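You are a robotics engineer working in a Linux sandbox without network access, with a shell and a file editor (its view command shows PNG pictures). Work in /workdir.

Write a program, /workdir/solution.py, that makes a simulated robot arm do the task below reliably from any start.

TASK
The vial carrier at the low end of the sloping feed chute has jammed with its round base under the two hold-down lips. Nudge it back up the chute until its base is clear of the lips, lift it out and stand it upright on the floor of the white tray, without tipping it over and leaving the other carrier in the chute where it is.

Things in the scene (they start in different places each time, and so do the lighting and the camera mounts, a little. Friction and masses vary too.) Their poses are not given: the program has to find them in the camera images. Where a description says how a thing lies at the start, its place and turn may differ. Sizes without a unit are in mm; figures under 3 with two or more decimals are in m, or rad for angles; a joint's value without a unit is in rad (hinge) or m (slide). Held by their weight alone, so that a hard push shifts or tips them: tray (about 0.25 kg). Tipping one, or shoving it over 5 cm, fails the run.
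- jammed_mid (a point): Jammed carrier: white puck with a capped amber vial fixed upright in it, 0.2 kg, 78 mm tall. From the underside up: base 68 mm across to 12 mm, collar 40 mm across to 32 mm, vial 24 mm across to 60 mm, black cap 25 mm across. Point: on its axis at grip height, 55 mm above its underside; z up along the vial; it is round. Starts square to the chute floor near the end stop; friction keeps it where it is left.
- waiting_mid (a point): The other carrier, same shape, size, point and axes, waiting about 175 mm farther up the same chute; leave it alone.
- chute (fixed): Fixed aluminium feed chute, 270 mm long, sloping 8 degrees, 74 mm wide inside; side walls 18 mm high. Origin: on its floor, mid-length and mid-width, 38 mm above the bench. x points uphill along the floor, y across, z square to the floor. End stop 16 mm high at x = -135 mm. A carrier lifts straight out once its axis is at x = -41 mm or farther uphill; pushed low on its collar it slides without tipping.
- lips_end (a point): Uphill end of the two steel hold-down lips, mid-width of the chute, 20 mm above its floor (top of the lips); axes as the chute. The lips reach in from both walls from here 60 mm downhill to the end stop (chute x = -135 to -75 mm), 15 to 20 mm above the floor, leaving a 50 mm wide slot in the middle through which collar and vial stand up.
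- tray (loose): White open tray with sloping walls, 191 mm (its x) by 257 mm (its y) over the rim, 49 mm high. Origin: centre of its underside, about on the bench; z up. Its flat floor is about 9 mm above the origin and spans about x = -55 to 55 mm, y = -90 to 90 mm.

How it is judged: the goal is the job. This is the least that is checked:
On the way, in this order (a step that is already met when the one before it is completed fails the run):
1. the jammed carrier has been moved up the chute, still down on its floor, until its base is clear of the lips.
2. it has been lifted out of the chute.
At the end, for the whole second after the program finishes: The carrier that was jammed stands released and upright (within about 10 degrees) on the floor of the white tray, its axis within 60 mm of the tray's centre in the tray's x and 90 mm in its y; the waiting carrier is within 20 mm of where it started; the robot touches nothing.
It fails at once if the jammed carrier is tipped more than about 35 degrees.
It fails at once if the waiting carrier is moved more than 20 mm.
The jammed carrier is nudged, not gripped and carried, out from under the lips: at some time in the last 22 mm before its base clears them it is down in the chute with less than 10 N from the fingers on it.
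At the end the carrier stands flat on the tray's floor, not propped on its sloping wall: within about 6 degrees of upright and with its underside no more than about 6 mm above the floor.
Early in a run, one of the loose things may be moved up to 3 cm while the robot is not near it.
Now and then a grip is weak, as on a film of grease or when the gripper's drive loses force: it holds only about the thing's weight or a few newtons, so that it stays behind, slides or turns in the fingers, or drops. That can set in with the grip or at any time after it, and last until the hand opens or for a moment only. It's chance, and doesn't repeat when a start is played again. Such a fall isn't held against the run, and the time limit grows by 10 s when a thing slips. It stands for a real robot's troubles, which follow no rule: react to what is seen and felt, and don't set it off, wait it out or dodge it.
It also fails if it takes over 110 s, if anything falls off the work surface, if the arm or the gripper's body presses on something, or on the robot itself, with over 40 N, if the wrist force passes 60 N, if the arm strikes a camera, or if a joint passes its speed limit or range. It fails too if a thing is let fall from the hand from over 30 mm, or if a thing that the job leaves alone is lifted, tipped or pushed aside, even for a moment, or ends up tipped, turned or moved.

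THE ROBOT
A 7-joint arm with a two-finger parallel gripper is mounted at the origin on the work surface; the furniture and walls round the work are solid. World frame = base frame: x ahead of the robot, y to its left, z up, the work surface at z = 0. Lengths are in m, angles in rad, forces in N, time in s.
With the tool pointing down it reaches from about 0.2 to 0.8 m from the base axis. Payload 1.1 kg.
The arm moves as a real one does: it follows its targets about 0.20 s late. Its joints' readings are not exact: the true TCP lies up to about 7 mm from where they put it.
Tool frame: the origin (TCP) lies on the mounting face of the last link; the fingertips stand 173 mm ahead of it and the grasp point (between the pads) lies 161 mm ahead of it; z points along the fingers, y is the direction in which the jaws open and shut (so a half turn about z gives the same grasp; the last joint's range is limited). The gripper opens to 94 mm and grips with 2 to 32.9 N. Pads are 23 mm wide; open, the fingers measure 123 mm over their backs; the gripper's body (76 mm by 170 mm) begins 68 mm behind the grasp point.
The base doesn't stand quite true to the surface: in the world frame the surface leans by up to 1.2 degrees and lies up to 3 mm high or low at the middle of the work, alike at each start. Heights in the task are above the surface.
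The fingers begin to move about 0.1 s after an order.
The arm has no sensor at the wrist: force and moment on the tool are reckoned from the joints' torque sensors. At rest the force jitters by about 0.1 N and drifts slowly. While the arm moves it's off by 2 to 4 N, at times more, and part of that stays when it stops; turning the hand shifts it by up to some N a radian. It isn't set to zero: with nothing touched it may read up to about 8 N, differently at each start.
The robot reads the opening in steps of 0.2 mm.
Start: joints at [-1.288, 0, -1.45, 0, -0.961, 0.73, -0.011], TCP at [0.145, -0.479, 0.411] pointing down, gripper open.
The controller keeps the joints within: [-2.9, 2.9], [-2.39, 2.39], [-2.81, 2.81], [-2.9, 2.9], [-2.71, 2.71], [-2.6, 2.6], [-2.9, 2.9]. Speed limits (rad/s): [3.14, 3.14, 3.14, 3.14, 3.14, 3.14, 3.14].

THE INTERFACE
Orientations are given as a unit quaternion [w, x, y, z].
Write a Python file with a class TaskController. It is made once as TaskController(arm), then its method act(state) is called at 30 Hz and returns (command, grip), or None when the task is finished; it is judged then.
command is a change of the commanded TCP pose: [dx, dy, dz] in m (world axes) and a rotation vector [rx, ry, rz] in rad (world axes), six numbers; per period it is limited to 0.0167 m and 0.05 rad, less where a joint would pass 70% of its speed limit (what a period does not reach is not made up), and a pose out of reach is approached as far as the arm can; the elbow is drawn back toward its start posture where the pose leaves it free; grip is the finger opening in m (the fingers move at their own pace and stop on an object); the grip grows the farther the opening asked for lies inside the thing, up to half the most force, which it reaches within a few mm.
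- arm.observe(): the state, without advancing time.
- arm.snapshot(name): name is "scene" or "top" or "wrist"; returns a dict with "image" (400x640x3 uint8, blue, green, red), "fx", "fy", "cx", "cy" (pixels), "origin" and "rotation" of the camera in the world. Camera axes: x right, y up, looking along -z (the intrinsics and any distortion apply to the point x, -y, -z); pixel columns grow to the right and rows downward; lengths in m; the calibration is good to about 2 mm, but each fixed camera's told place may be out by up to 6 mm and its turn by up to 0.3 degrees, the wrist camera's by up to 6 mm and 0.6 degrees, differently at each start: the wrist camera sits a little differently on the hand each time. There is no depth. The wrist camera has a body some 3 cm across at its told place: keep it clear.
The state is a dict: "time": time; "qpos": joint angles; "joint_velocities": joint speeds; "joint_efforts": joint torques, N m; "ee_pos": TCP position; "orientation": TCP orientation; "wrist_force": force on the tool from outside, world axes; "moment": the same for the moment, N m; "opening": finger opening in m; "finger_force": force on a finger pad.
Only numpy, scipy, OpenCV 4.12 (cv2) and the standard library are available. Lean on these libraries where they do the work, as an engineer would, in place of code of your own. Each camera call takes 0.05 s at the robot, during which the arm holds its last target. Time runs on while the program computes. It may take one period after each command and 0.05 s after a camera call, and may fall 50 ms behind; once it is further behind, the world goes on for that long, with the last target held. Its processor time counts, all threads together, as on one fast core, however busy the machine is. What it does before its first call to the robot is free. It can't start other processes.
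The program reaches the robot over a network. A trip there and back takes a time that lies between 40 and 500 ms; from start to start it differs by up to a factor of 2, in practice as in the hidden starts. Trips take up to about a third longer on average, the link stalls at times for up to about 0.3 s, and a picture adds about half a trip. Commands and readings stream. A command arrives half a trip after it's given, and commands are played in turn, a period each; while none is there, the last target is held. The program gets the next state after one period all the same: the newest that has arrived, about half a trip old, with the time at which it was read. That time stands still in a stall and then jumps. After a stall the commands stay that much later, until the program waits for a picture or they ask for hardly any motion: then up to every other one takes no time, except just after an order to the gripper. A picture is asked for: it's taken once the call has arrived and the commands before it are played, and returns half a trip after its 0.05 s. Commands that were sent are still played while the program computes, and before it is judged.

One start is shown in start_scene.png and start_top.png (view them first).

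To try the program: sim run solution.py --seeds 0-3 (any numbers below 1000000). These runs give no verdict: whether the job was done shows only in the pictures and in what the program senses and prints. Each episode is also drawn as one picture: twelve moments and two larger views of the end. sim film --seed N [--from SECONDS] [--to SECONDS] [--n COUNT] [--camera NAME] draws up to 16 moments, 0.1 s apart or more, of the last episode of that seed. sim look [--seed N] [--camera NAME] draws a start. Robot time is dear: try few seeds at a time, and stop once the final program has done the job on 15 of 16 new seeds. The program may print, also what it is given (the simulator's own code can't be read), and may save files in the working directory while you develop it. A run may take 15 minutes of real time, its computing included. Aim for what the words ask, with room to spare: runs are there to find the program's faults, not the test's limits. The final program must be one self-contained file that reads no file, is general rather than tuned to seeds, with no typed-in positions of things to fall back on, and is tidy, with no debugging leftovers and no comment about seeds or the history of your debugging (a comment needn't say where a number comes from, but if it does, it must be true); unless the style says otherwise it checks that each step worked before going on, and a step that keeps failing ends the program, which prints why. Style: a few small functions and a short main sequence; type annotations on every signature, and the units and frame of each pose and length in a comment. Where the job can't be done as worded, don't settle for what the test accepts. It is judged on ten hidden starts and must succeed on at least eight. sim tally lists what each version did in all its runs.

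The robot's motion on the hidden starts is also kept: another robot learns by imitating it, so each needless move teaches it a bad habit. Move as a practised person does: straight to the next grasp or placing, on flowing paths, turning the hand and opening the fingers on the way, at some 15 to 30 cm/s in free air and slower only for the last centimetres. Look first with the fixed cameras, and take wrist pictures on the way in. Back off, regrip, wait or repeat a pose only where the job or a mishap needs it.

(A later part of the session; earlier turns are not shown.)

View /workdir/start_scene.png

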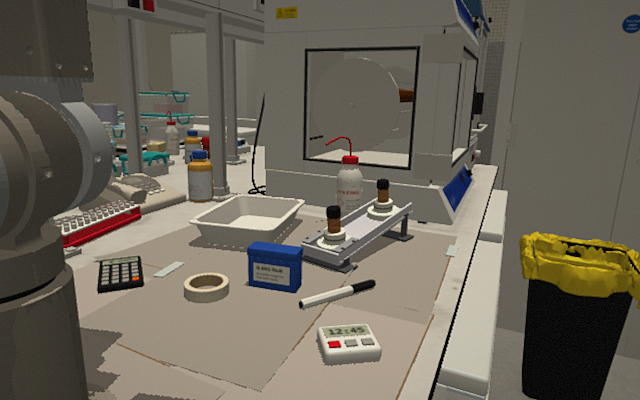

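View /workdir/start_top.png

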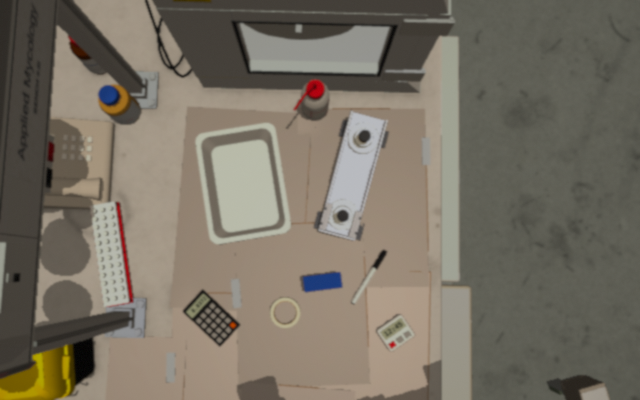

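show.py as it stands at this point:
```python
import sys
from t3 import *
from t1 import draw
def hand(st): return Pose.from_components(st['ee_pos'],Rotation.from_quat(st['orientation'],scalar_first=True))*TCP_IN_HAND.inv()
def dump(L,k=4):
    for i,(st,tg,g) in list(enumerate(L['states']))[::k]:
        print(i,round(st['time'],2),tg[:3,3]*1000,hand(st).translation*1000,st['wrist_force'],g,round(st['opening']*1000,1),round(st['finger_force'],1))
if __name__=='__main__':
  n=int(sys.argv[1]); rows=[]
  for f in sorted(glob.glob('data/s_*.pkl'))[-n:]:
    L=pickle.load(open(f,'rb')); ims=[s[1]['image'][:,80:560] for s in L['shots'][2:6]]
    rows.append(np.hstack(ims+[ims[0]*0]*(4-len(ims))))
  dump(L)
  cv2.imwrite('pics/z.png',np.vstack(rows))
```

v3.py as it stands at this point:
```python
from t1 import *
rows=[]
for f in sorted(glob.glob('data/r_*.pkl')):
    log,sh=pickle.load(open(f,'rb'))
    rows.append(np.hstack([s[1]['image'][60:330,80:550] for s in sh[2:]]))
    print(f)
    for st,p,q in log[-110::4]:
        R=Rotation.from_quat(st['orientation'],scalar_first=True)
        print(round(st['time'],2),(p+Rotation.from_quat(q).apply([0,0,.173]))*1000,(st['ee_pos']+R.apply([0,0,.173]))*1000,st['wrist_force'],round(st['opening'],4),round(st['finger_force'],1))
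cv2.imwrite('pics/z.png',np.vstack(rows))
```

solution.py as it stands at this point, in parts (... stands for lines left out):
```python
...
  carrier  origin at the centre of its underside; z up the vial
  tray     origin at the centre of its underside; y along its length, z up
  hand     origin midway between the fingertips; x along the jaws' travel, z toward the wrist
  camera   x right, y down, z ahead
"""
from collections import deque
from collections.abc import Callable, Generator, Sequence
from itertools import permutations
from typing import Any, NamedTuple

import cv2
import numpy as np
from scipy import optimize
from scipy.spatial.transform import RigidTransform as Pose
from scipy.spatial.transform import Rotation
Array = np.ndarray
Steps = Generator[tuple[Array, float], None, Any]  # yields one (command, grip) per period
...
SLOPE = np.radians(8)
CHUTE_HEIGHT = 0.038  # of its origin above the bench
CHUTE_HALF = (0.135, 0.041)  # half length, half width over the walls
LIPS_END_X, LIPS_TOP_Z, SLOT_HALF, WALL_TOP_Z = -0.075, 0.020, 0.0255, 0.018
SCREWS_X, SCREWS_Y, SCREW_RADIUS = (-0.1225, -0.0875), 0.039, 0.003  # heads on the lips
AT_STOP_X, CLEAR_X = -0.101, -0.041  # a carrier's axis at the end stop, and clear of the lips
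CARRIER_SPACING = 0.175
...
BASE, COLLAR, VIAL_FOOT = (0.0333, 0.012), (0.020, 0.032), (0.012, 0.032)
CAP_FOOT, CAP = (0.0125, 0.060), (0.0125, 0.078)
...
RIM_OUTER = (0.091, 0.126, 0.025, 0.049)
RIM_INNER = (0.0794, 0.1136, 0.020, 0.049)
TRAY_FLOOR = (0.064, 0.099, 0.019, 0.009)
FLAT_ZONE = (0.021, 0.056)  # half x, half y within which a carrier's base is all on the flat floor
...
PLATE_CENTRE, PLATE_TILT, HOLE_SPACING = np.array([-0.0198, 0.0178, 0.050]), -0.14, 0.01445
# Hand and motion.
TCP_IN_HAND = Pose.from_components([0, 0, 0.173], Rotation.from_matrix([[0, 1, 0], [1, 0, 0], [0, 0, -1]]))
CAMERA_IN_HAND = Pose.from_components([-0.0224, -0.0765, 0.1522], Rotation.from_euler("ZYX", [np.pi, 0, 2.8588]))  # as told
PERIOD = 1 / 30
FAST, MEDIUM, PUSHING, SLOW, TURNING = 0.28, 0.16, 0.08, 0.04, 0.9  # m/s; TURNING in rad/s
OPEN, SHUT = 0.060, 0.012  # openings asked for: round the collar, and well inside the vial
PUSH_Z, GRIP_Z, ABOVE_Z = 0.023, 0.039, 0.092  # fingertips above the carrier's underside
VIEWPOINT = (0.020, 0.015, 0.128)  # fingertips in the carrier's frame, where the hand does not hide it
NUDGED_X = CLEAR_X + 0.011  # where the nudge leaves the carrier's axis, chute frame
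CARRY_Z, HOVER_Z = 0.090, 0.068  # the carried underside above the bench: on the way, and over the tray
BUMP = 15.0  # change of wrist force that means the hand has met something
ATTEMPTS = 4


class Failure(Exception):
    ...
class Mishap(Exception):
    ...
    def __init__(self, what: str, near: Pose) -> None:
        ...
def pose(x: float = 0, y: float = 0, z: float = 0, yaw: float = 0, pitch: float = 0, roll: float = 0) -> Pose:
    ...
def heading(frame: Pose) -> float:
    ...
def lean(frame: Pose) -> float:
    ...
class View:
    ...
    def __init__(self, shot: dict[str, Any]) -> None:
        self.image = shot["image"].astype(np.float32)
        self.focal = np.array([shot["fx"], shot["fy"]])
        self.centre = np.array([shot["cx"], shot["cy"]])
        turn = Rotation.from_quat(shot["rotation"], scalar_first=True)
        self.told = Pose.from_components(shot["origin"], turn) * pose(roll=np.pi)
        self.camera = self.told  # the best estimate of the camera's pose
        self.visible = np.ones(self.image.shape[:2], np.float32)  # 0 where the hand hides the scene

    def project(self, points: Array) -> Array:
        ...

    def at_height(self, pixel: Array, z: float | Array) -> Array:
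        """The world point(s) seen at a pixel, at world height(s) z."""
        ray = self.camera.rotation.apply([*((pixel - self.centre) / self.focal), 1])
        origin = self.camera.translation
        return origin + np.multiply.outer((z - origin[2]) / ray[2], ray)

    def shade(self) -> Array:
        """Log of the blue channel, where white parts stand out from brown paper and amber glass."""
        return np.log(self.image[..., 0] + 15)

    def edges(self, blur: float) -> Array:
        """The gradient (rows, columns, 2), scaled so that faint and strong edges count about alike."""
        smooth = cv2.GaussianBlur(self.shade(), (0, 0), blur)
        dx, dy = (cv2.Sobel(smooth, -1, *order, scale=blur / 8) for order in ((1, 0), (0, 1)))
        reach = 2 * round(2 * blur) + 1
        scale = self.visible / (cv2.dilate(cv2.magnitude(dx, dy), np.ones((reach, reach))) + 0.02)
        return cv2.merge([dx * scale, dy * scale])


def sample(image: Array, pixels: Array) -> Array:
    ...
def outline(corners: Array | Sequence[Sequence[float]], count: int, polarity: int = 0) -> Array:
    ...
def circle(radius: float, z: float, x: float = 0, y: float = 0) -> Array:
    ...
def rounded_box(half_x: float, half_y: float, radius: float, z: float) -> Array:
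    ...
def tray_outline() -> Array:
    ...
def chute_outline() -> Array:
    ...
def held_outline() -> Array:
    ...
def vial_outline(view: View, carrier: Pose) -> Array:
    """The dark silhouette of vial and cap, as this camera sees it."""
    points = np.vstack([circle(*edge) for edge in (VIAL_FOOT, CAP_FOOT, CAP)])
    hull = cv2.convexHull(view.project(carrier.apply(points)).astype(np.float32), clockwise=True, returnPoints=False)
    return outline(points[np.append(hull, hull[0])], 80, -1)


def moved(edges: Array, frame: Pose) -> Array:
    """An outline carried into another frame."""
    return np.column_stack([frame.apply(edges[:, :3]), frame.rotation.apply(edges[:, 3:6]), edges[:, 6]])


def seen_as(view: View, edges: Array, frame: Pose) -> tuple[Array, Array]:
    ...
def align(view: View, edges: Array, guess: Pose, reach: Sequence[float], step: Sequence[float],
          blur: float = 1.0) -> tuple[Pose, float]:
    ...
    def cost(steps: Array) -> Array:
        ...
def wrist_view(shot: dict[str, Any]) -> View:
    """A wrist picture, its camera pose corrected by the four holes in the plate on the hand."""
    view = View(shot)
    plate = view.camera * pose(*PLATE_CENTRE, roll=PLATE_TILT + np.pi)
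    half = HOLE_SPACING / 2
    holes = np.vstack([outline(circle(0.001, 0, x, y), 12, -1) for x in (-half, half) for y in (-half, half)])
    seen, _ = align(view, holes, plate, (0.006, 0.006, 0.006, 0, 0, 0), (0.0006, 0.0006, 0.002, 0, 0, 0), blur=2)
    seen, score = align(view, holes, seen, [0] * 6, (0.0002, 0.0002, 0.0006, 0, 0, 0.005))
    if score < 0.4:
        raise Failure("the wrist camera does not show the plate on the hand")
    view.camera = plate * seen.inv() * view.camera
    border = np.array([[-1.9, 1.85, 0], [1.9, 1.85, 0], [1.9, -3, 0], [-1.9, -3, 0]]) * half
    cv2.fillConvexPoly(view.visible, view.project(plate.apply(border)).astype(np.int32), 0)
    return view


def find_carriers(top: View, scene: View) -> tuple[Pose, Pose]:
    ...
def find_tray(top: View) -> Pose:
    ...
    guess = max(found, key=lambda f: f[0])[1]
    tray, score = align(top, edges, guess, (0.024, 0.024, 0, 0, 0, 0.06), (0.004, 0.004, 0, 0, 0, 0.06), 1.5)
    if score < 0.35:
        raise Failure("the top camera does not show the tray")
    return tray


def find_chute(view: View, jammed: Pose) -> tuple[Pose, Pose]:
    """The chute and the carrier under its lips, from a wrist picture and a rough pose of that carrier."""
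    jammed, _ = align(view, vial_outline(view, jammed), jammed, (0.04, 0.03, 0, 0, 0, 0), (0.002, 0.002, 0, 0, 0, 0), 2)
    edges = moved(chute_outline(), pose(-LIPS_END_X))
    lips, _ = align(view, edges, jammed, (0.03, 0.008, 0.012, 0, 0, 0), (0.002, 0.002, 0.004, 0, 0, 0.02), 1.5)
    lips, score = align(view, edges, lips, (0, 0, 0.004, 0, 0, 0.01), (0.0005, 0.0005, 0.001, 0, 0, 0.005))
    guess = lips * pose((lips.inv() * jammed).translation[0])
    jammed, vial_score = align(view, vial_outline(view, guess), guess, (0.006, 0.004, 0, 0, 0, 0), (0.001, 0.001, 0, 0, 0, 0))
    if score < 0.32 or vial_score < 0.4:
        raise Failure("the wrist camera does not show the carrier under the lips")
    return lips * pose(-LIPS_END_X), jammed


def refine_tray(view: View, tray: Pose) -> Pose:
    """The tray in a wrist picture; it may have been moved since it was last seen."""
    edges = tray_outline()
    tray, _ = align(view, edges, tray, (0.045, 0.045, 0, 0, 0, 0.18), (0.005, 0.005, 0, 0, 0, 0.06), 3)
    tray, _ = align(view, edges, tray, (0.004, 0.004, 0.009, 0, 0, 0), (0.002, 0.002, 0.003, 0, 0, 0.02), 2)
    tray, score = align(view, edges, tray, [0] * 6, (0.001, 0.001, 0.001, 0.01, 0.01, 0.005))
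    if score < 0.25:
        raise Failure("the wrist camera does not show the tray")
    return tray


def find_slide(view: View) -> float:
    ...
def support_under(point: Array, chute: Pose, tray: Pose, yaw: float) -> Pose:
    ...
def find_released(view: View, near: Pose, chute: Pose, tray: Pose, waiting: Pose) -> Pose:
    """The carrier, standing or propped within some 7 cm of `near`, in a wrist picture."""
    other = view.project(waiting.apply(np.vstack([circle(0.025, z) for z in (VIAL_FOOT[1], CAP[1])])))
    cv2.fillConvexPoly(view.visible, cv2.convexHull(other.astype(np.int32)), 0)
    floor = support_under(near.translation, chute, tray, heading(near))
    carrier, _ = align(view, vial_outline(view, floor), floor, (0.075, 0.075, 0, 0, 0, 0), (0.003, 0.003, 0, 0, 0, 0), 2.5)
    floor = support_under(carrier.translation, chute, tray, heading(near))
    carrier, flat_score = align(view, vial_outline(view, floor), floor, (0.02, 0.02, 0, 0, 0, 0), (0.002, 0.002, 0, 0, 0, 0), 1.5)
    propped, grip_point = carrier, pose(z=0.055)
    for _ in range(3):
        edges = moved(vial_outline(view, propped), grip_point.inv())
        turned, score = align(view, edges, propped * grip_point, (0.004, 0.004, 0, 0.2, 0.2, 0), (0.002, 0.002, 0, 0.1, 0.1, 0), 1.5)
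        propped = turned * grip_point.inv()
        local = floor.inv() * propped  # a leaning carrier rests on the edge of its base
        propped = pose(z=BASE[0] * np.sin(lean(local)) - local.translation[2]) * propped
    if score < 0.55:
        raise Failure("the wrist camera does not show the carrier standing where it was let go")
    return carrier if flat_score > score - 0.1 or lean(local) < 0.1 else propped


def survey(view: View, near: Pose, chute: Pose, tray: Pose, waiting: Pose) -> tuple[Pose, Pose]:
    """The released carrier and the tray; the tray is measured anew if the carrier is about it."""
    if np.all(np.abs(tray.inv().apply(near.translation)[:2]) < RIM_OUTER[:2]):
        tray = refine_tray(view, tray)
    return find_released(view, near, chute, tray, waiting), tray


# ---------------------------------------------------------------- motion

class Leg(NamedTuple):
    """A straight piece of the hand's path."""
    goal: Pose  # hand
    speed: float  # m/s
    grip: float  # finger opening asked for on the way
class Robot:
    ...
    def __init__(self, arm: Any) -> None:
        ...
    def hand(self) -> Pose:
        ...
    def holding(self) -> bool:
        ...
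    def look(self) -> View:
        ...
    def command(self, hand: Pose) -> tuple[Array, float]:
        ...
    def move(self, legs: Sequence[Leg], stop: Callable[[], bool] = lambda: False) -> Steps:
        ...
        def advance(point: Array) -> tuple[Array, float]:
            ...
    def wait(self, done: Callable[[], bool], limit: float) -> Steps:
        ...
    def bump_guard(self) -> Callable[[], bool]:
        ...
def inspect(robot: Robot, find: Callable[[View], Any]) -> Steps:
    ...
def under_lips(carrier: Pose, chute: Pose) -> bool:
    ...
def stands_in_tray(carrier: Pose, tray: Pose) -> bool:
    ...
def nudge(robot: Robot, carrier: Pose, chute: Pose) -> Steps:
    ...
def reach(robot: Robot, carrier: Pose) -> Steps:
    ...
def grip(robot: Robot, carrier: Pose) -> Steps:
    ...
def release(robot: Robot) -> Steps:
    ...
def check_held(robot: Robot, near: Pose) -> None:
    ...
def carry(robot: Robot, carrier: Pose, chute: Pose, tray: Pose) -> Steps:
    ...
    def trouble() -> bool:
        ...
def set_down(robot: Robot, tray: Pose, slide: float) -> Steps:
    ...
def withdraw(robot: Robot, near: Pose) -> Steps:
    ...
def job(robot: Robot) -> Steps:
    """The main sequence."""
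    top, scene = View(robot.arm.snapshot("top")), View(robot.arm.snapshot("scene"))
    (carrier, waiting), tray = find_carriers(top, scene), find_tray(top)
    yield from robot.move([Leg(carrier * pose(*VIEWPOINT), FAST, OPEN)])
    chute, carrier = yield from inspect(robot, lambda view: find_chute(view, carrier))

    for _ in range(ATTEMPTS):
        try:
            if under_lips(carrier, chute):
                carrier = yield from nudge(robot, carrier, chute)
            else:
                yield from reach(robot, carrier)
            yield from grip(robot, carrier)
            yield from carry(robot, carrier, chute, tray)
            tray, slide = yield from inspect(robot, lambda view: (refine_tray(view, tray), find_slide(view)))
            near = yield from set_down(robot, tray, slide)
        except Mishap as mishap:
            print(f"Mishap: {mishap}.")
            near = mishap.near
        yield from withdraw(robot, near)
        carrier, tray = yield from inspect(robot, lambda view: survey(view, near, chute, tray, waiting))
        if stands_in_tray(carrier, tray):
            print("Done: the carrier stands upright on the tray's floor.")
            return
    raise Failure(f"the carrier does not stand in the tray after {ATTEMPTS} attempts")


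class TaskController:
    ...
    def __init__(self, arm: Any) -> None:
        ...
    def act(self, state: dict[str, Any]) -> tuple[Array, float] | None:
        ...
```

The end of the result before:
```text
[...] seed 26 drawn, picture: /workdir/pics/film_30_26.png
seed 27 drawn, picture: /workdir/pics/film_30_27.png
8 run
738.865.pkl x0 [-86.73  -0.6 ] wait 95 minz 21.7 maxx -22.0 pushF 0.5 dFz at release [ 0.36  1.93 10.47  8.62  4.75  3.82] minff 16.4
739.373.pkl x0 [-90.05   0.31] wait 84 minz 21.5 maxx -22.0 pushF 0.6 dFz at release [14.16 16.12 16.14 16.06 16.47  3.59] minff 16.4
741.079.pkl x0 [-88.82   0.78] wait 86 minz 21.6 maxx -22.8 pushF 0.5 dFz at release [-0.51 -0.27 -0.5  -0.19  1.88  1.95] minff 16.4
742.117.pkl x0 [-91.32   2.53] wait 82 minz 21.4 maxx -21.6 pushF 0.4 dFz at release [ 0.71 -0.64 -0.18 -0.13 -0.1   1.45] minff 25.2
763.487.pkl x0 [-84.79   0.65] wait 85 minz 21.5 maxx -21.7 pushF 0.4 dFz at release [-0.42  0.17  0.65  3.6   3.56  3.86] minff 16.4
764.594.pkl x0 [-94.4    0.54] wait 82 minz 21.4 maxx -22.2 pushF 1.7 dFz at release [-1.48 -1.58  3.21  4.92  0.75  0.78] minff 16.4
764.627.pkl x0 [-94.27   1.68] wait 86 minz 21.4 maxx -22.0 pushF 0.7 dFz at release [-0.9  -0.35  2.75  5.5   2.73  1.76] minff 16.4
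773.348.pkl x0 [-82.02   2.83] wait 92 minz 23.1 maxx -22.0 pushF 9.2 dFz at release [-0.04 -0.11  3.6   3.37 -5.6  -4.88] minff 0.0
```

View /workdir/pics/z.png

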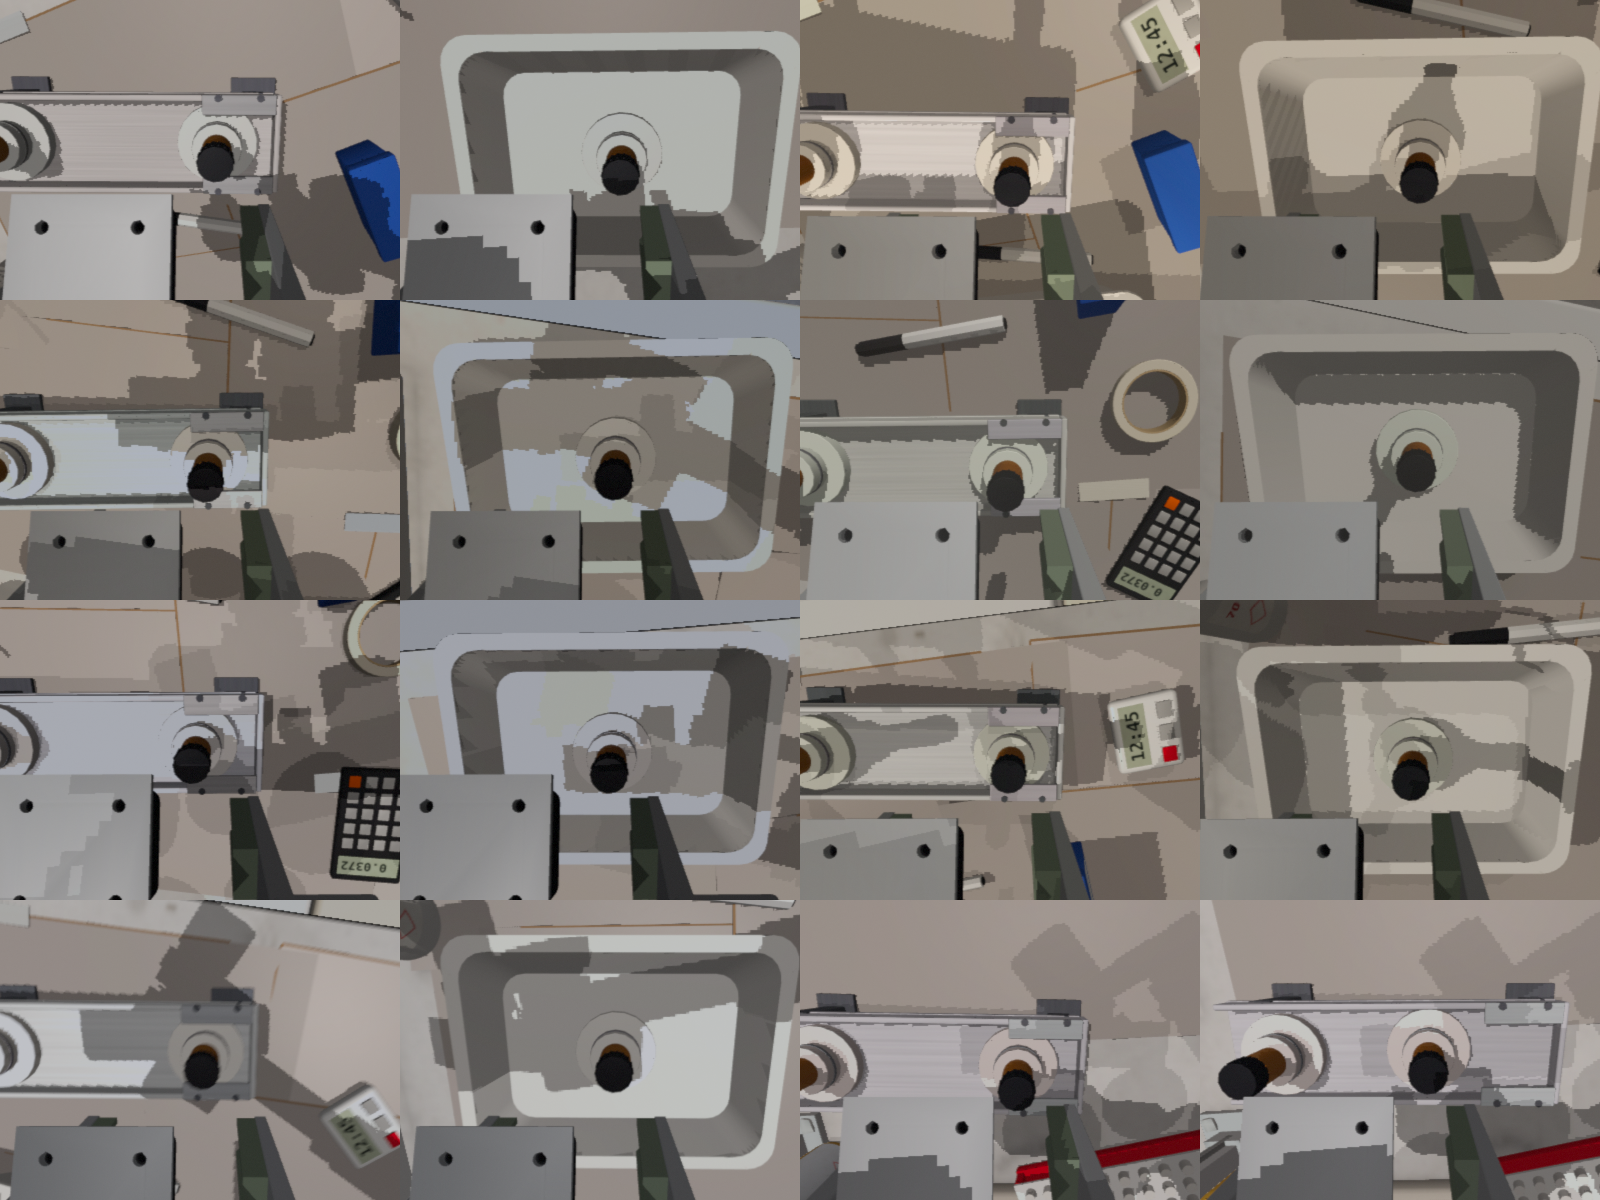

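```bash
cd /workdir; cat > t6.py <<'E'
from show import *
ims=[]
for f in sorted(glob.glob('data/s_*.pkl')):
    L=pickle.load(open(f,'rb')); sh=L['shots']
    c0,wt=find_carriers(View(sh[0][1]),View(sh[1][1])); w=wrist_view(sh[2][1]); S.clear(); t=time.process_time(); ch,c=find_chute(w,c0)
    print(f[-11:],P(ch),np.degrees(heading(c0)).round(1),P(ch.inv()*c)[:2],(c.translation-c0.translation)*1000,np.array(S),round(time.process_time()-t,2))
    if f[-11:-4] in ('742.117','773.348'): ims.append(draw(w,[(chute_outline(),ch),(vial_outline(w,c),c)],5)[550:1350,300:2100])
cv2.imwrite('pics/z.png',np.vstack(ims))
E
python3 t6.py; python3 - <<'E'
from show import *
L=pickle.load(open('data/s_1799217773.348.pkl','rb')); L['states']=L['states'][95:300]; dump(L,6)
E
```

View /workdir/pics/z.png

```text
499.624.pkl [ 553.21 -169.03   35.17  -19.61   -8.     -0.08] -20.2 [-83.27   0.78] [-6.53 -3.3  -1.12] [0.78 0.58 0.59 0.68] 0.1
501.104.pkl [ 627.3  -198.35   34.02  -16.6    -8.      0.01] -16.6 [-86.93   0.15] [-9.66 -5.61 -2.78] [0.78 0.53 0.56 0.69] 0.12
501.405.pkl [606.82  77.58  36.94  17.64  -8.     0.08] 18.2 [-97.49  -0.23] [  0.86 -11.5   -1.33] [0.83 0.5  0.53 0.75] 0.13
738.865.pkl [ 566.27 -146.8    35.2   -16.48   -8.     -0.06] -16.9 [-86.73  -0.6 ] [-11.69 -11.26  -1.57] [0.78 0.45 0.45 0.7 ] 0.11
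739.373.pkl [ 575.68 -116.75   37.86  -15.69   -8.     -0.03] -15.9 [-90.05   0.31] [-5.76  0.73  0.62] [0.76 0.45 0.45 0.64] 0.13
741.079.pkl [590.5  102.59  37.76   5.98  -8.    -0.07] 5.5 [-88.82   0.78] [-3.12 -2.39  0.69] [0.8  0.47 0.49 0.68] 0.12
742.117.pkl [525.99 119.18  28.49  -0.3   -8.     0.06] 0.2 [-91.32   2.53] [ 0.48  5.73 -8.92] [0.8  0.38 0.37 0.82] 0.12
763.487.pkl [560.46 105.08  37.91   0.04  -8.    -0.02] -0.1 [-84.79   0.65] [  3.44 -12.06   1.41] [0.82 0.54 0.56 0.71] 0.13
764.594.pkl [ 508.33 -201.26   34.19   -5.64   -8.     -0.02] -5.8 [-94.4    0.54] [-2.93 -6.01 -3.65] [0.77 0.57 0.58 0.71] 0.11
764.627.pkl [ 537.61 -169.72   34.69    8.16   -8.      0.02] 8.3 [-94.27   1.68] [ 1.32 -6.72 -3.14] [0.7  0.57 0.58 0.64] 0.12
773.348.pkl [599.2  287.37  27.79  -7.08  -8.     0.09] -6.4 [-82.02   2.83] [-2.56  3.96 -8.33] [0.79 0.43 0.43 0.76] 0.13
0 3.92 [510.79 281.11 157.38] [451.73 162.84 170.44] [-2.   -2.58  1.54] 0.06 59.9 0.0
6 4.12 [524.51 309.57 154.38] [476.03 212.92 165.53] [-1.67 -2.58  1.23] 0.06 59.9 0.0
12 4.91 [524.86 310.75 153.41] [524.34 309.75 155.63] [-1.83 -2.91  1.24] 0.06 59.9 0.0
18 5.12 [518.47 307.15 135.9 ] [524.86 310.25 155.17] [-2.12 -2.88  1.91] 0.06 59.9 0.0
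24 5.31 [510.43 302.05 105.22] [524.92 310.36 155.  ] [-1.88 -2.42  2.08] 0.06 59.9 0.0
30 5.52 [512.85 300.85  74.42] [522.88 309.35 142.79] [-0.13 -1.26  2.56] 0.06 60.1 0.0
36 5.72 [516.93 300.37  48.2 ] [512.86 303.32 112.99] [-2.38 -1.96  2.17] 0.06 59.9 0.0
42 5.88 [526.96 298.68  40.9 ] [512.59 303.2   93.93] [-1.65 -1.21  2.72] 0.06 59.9 0.0
48 6.11 [542.48 295.94  42.95] [513.74 303.92  59.58] [-2.38 -1.9   2.46] 0.06 59.9 0.0
54 6.33 [558.11 293.18  45.18] [519.65 298.14  40.24] [-1.96 -1.93  3.2 ] 0.06 60.1 1.3
60 6.5 [570.55 290.99  46.95] [533.7  296.23  42.16] [-8.63 -0.99 12.07] 0.06 60.1 5.4
66 6.72 [572.43 290.65  47.27] [551.69 292.63  44.75] [-8.28 -0.66 11.18] 0.06 60.1 5.6
72 6.92 [571.06 290.81  57.07] [565.13 289.77  46.67] [-7.23 -0.12 12.24] 0.06 60.1 5.8
78 7.07 [566.93 291.27  86.64] [569.68 289.11  47.3 ] [-7.55 -0.01 11.79] 0.06 60.1 5.4
84 7.32 [558.52 294.47 115.47] [570.29 287.95  50.34] [-1.9  -0.63  0.77] 0.06 60.1 0.0
90 7.52 [537.   306.5  135.15] [568.63 288.31  75.92] [-0.92 -1.32  0.65] 0.06 59.9 0.0
96 7.72 [523.39 314.26 145.45] [564.15 288.79 107.15] [-0.83 -2.44  0.42] 0.06 59.9 0.0
102 8.38 [523.34 314.25 145.44] [522.92 314.85 146.35] [-0.91 -2.95  1.37] 0.06 59.9 0.0
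108 8.57 [535.93 306.25 135.  ] [522.67 314.37 146.47] [-1.07 -3.49  1.3 ] 0.06 59.9 0.0
114 8.78 [555.84 293.85 115.24] [522.73 314.25 146.53] [-1.19 -3.39  1.22] 0.06 59.9 0.0
120 8.97 [563.68 290.6   87.83] [530.81 308.43 138.31] [-1.85 -1.75  1.73] 0.06 59.9 0.0
126 9.16 [566.15 290.32  70.11] [549.26 294.8  117.65] [-2.72 -2.08  2.14] 0.06 59.9 0.0
132 9.38 [567.06 290.21  63.61] [564.86 291.33  94.92] [-1.47 -3.17  2.97] 0.06 59.9 0.0
138 9.54 [567.19 290.2   62.65] [566.88 290.51  77.88] [-1.59 -2.71  2.68] 0.012 60.1 0.0
144 9.77 [567.19 290.2   62.65] [567.21 290.02  66.79] [-1.87 -2.55  3.29] 0.012 59.9 0.0
150 9.98 [567.19 290.2   62.65] [567.34 289.89  64.25] [-2.38 -2.39  2.29] 0.012 47.3 0.0
156 10.18 [567.19 290.2   62.65] [567.28 289.94  64.07] [-2.25 -2.22  3.67] 0.012 38.5 16.5
162 10.32 [567.19 290.2   62.65] [567.27 289.95  64.07] [-2.76 -2.61  3.98] 0.012 38.5 16.5
168 10.57 [567.19 290.2   62.65] [567.28 289.96  64.07] [-3.41 -2.77  4.24] 0.012 38.5 16.5
174 10.75 [567.19 290.2   62.65] [567.3  289.96  63.99] [-4.43 -3.11  8.16] 0.012 38.5 16.5
180 10.95 [567.19 290.2   62.65] [567.31 289.97  63.98] [-4.86 -3.2   8.49] 0.012 38.5 16.5
186 11.18 [567.19 290.2   62.65] [567.32 289.98  63.99] [-4.99 -3.25  8.48] 0.012 38.5 16.5
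192 11.32 [567.19 290.2   62.7 ] [567.31 289.97  63.98] [-4.76 -3.4   8.47] 0.06 38.5 16.5
198 11.56 [565.82 290.35  72.49] [567.31 289.95  63.98] [-4.82 -3.34  8.4 ] 0.06 38.5 16.5
204 11.78 [562.15 291.07 101.95] [567.76 290.26  63.43] [-2.58 -2.66  1.1 ] 0.06 49.7 0.0
```

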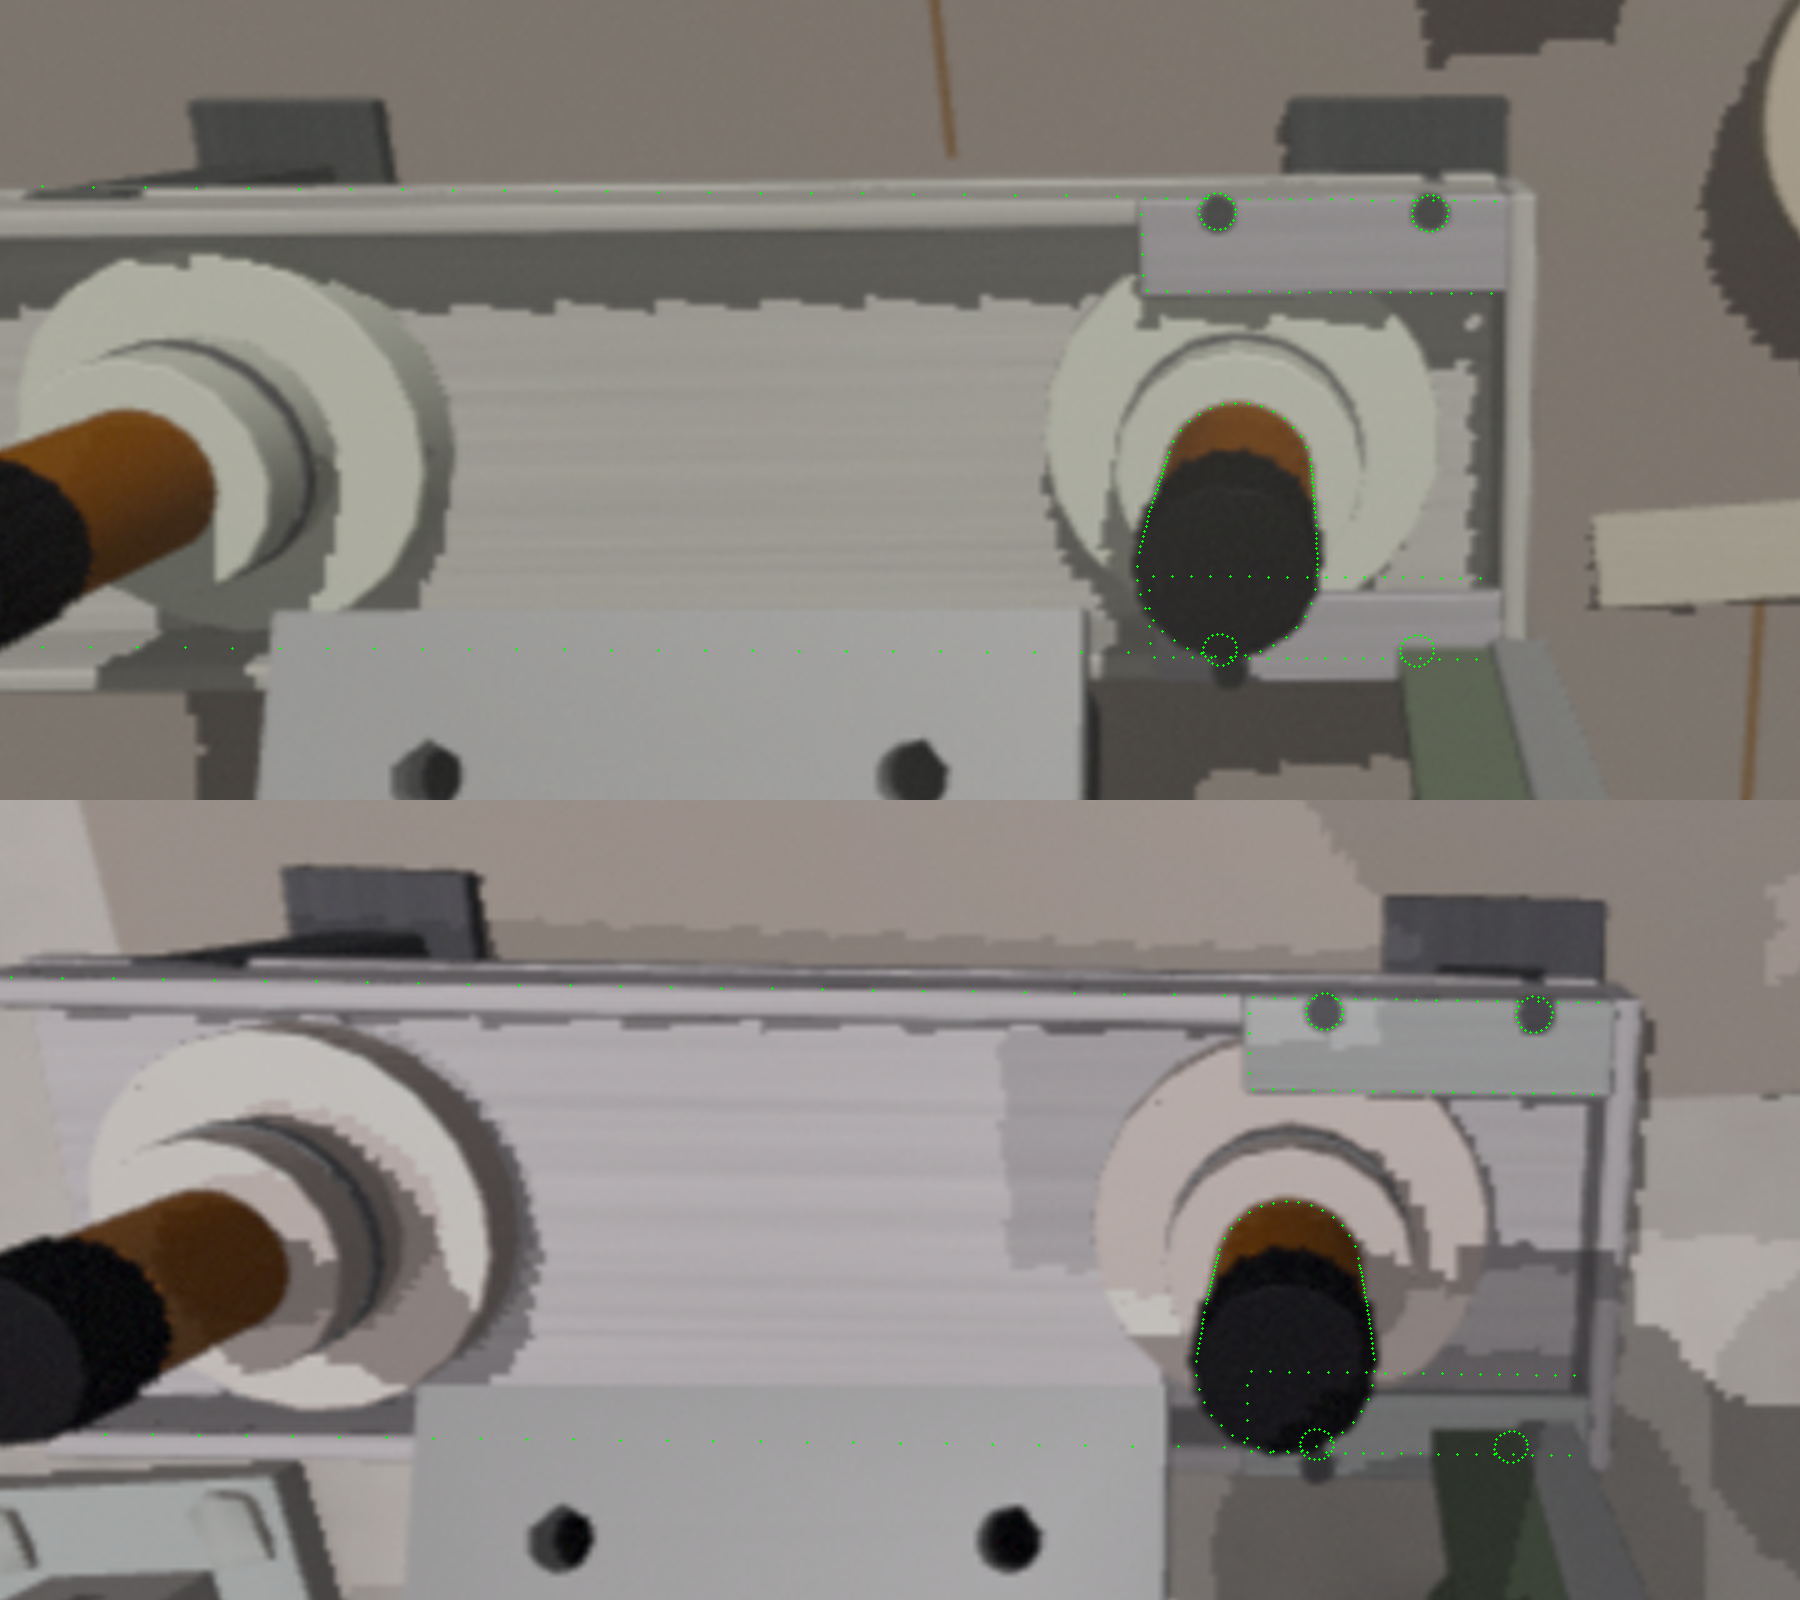

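```bash
cd /workdir; python3 - <<'E'
s=open('solution.py').read()
def rep(a,b):
    global s
    assert s.count(a)==1,a
    s=s.replace(a,b)
rep("from itertools","from copy import copy\nfrom itertools")
rep("# 0 where the hand hides the scene","# 0 where edges are to be ignored")
rep('''    def shade(self) -> Array:
        """Log of the blue channel, where white parts stand out from brown paper and amber glass."""
        return np.log(self.image[..., 0] + 15)

''','''    def without(self, points: Array) -> "View":
        """This view with the convex hull of some world points ignored."""
        view = copy(self)
        view.visible = cv2.fillConvexPoly(self.visible.copy(), cv2.convexHull(self.project(points).astype(np.int32)), 0)
        return view

''')
rep('''        smooth = cv2.GaussianBlur(self.shade(), (0, 0), blur)
''','''        blue = np.log(self.image[..., 0] + 15)  # where white parts stand out from brown paper and amber glass
        smooth = cv2.GaussianBlur(blue, (0, 0), blur)
''')
rep('''    cv2.fillConvexPoly(view.visible, view.project(plate.apply(border)).astype(np.int32), 0)
    return view
''','''    return view.without(plate.apply(border))
''')
rep('''    other = view.project(waiting.apply(np.vstack([circle(0.025, z) for z in (VIAL_FOOT[1], CAP[1])])))
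    cv2.fillConvexPoly(view.visible, cv2.convexHull(other.astype(np.int32)), 0)
''','''    view = view.without(round_vial(waiting, 0.013))
''')
rep('''def moved(''','''def round_vial(carrier: Pose, margin: float) -> Array:
    """World points that enclose a carrier's vial with a margin (m)."""
    return carrier.apply(np.vstack([circle(radius + margin, z) for radius, z in (VIAL_FOOT, CAP)]))


def moved(''')
a=s.index("def find_chute"); b=s.index("def refine_tray")
s=s[:a]+'''def refine_chute(view: View, chute: Pose, carrier: Pose, reach: float) -> Pose:
    """The chute in a wrist picture, within `reach` (m) along its length; the carrier hides part of it."""
    view, edges = view.without(round_vial(carrier, 0.002)), moved(chute_outline(), pose(-LIPS_END_X))
    lips, _ = align(view, edges, chute * pose(LIPS_END_X), (reach, 0.008, 0.012, 0, 0, 0), (0.002, 0.002, 0.004, 0, 0, 0.02), 1.5)
    lips, score = align(view, edges, lips, (0, 0, 0.004, 0, 0, 0.01), (0.0005, 0.0005, 0.001, 0, 0, 0.005))
    if score < 0.40:
        raise Failure("the wrist camera does not show the chute's lips")
    return lips * pose(-LIPS_END_X)


def find_jammed(view: View, rough: Pose) -> tuple[Pose, Pose]:
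    """The jammed carrier and the chute, from a wrist picture and the carrier's rough pose."""
    rough, _ = align(view, vial_outline(view, rough), rough, (0.04, 0.03, 0, 0, 0, 0), (0.002, 0.002, 0, 0, 0, 0), 2)
    chute = refine_chute(view, rough * pose(-LIPS_END_X), rough, 0.03)
    guess = chute * pose(chute.inv().apply(rough.translation)[0])
    jammed, score = align(view, vial_outline(view, guess), guess, (0.006, 0.004, 0, 0, 0, 0), (0.001, 0.001, 0, 0, 0, 0))
    if score < 0.4:
        raise Failure("the wrist camera does not show the carrier under the lips")
    return jammed, chute


'''+s[b:]
a=s.index("def survey"); b=s.index("# ---------------------------------------------------------------- motion")
s=s[:a]+'''def survey(view: View, near: Pose, chute: Pose, tray: Pose, waiting: Pose) -> tuple[Pose, Pose, Pose]:
    """The released carrier, the chute and the tray; the one that the carrier is in is measured anew."""
    if np.all(np.abs(tray.inv().apply(near.translation)[:2]) < RIM_OUTER[:2]):
        tray = refine_tray(view, tray)
    elif np.all(np.abs(chute.inv().apply(near.translation)[:2]) < (CHUTE_HALF[0], 0.015)):
        chute = refine_chute(view, chute, find_released(view, near, chute, tray, waiting), 0.006)
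    return find_released(view, near, chute, tray, waiting), chute, tray


'''+s[b:]
rep("chute, carrier = yield from inspect(robot, lambda view: find_chute(view, carrier))","carrier, chute = yield from inspect(robot, lambda view: find_jammed(view, carrier))")
rep("carrier, tray = yield from inspect","carrier, chute, tray = yield from inspect")
rep("VIEWPOINT = (0.020, 0.015, 0.128)  # fingertips in the carrier's frame, where the hand does not hide it","VIEWPOINT = (0.020, 0.045, 0.128)  # fingertips in the carrier's frame, for a clear view of it and both lips")
open('solution.py','w').write(s)
E
sed -i 's/ch,c=find_chute/c,ch=find_jammed/' t6.py fin.py; sed -i 's/score < 0.40/score < 0.30/' solution.py; python3 t6.py
cat > t7.py <<'E'
from show import *
D=[]
for f in sorted(glob.glob('data/r_*.pkl')):
    log,sh=pickle.load(open(f,'rb')); c0,wt=find_carriers(View(sh[0][1]),View(sh[1][1]))
    for k in (2,3,4):
        w=wrist_view(sh[k][1]); S.clear(); c,ch=find_jammed(w,c0); print(P(ch),P(ch.inv()*c)[:2],np.array(S)); D.append((w,c))
R=[]
for r1 in (.011,.0115,.012):
  for r2 in (.0115,.012,.0125):
    for h in (.076,.077,.078):
        solution.VIAL_FOOT=(r1,.032); solution.CAP=(r2,h); solution.CAP_FOOT=(r2,.06)
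        R.append((np.mean([al(w,vial_outline(w,c),c,[0]*6,(.001,.001,0,0,0,0))[1] for w,c in D]),r1,r2,h))
print(sorted(R)[::-1][:5])
E
python3 t7.py;  sed -i 's/score < 0.30/score < 0.40/' solution.py; grep -n "score <" solution.py
```

```text
499.624.pkl [ 553.29 -169.07   35.22  -19.62   -8.     -0.08] -20.2 [-83.36   0.79] [-6.53 -3.29 -1.09] [0.78 0.56 0.57 0.67] 0.17
501.104.pkl [ 627.52 -198.39   34.02  -16.58   -8.      0.  ] -16.6 [-87.15   0.2 ] [-9.65 -5.58 -2.81] [0.78 0.51 0.53 0.69] 0.13
501.405.pkl [606.78  77.58  36.95  17.64  -8.     0.08] 18.2 [-97.38  -0.16] [  0.9  -11.39  -1.3 ] [0.83 0.49 0.52 0.75] 0.12
738.865.pkl [ 566.23 -146.78   35.1   -16.49   -8.     -0.06] -16.9 [-86.68  -0.61] [-11.69 -11.25  -1.66] [0.78 0.44 0.44 0.7 ] 0.12
739.373.pkl [ 575.95 -116.85   37.92  -15.69   -8.     -0.03] -15.9 [-90.34   0.34] [-5.76  0.73  0.64] [0.76 0.43 0.43 0.64] 0.11
741.079.pkl [590.59 102.58  37.75   5.97  -8.    -0.06] 5.5 [-88.91   0.74] [-3.12 -2.43  0.67] [0.8  0.45 0.47 0.68] 0.13
742.117.pkl [524.69 117.88  37.19  -0.19  -8.     0.05] 0.2 [-91.44   1.27] [-0.94  2.99 -0.24] [0.8  0.36 0.34 0.72] 0.13
763.487.pkl [560.44 105.08  37.88   0.05  -8.    -0.02] -0.1 [-84.76   0.65] [  3.45 -12.07   1.38] [0.82 0.54 0.55 0.71] 0.13
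764.594.pkl [ 508.41 -201.33   34.38   -5.64   -8.     -0.02] -5.8 [-94.51   0.58] [-2.95 -6.05 -3.48] [0.77 0.55 0.55 0.7 ] 0.11
764.627.pkl [ 537.57 -169.88   35.26    8.16   -8.      0.02] 8.3 [-94.29   1.55] [ 1.27 -7.01 -2.57] [0.7  0.54 0.54 0.63] 0.13
773.348.pkl [597.49 285.4   43.66  -7.    -8.     0.08] -6.4 [-82.74   0.72] [-5.25 -0.14  7.44] [0.79 0.4  0.4  0.59] 0.14
[562.34  71.48  39.15   3.28  -8.    -0.01] [-95.82   0.04] [0.8  0.46 0.48 0.66]
[564.    72.41  38.69   3.18  -8.     0.01] [-96.39  -0.91] [0.84 0.57 0.57 0.72]
[566.36  71.91  28.02   2.9   -8.     0.05] [-95.54   0.66] [0.82 0.48 0.45 0.76]
[577.28 -81.65  36.92 -17.12  -8.     0.02] [-89.07   0.13] [0.79 0.46 0.47 0.71]
[578.64 -81.42  34.62 -16.9   -8.    -0.01] [-89.24   0.54] [0.83 0.57 0.56 0.76]
[578.05 -80.83  34.41 -17.01  -8.     0.01] [-89.18   0.22] [0.82 0.54 0.54 0.77]
[575.15  94.82  37.85  -8.96  -8.    -0.01] [-81.91   0.05] [0.82 0.48 0.49 0.71]
[576.03  94.9   37.82  -8.8   -8.    -0.03] [-82.06   0.22] [0.83 0.57 0.6  0.7 ]
[575.3   95.31  37.47  -8.74  -8.    -0.04] [-81.83   0.14] [0.84 0.54 0.54 0.71]
[(np.float64(0.8143041389022602), 0.011, 0.0125, 0.076), (np.float64(0.8099781557562756), 0.011, 0.0125, 0.077), (np.float64(0.8078466402823608), 0.0115, 0.0125, 0.076), (np.float64(0.7992379607128357), 0.011, 0.0125, 0.078), (np.float64(0.793533433254495), 0.0115, 0.0125, 0.077)]
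253:    if score < 0.4:
298:    if score < 0.35:
308:    if score < 0.40:
319:    if score < 0.4:
330:    if score < 0.25:
368:    if score < 0.55:
```

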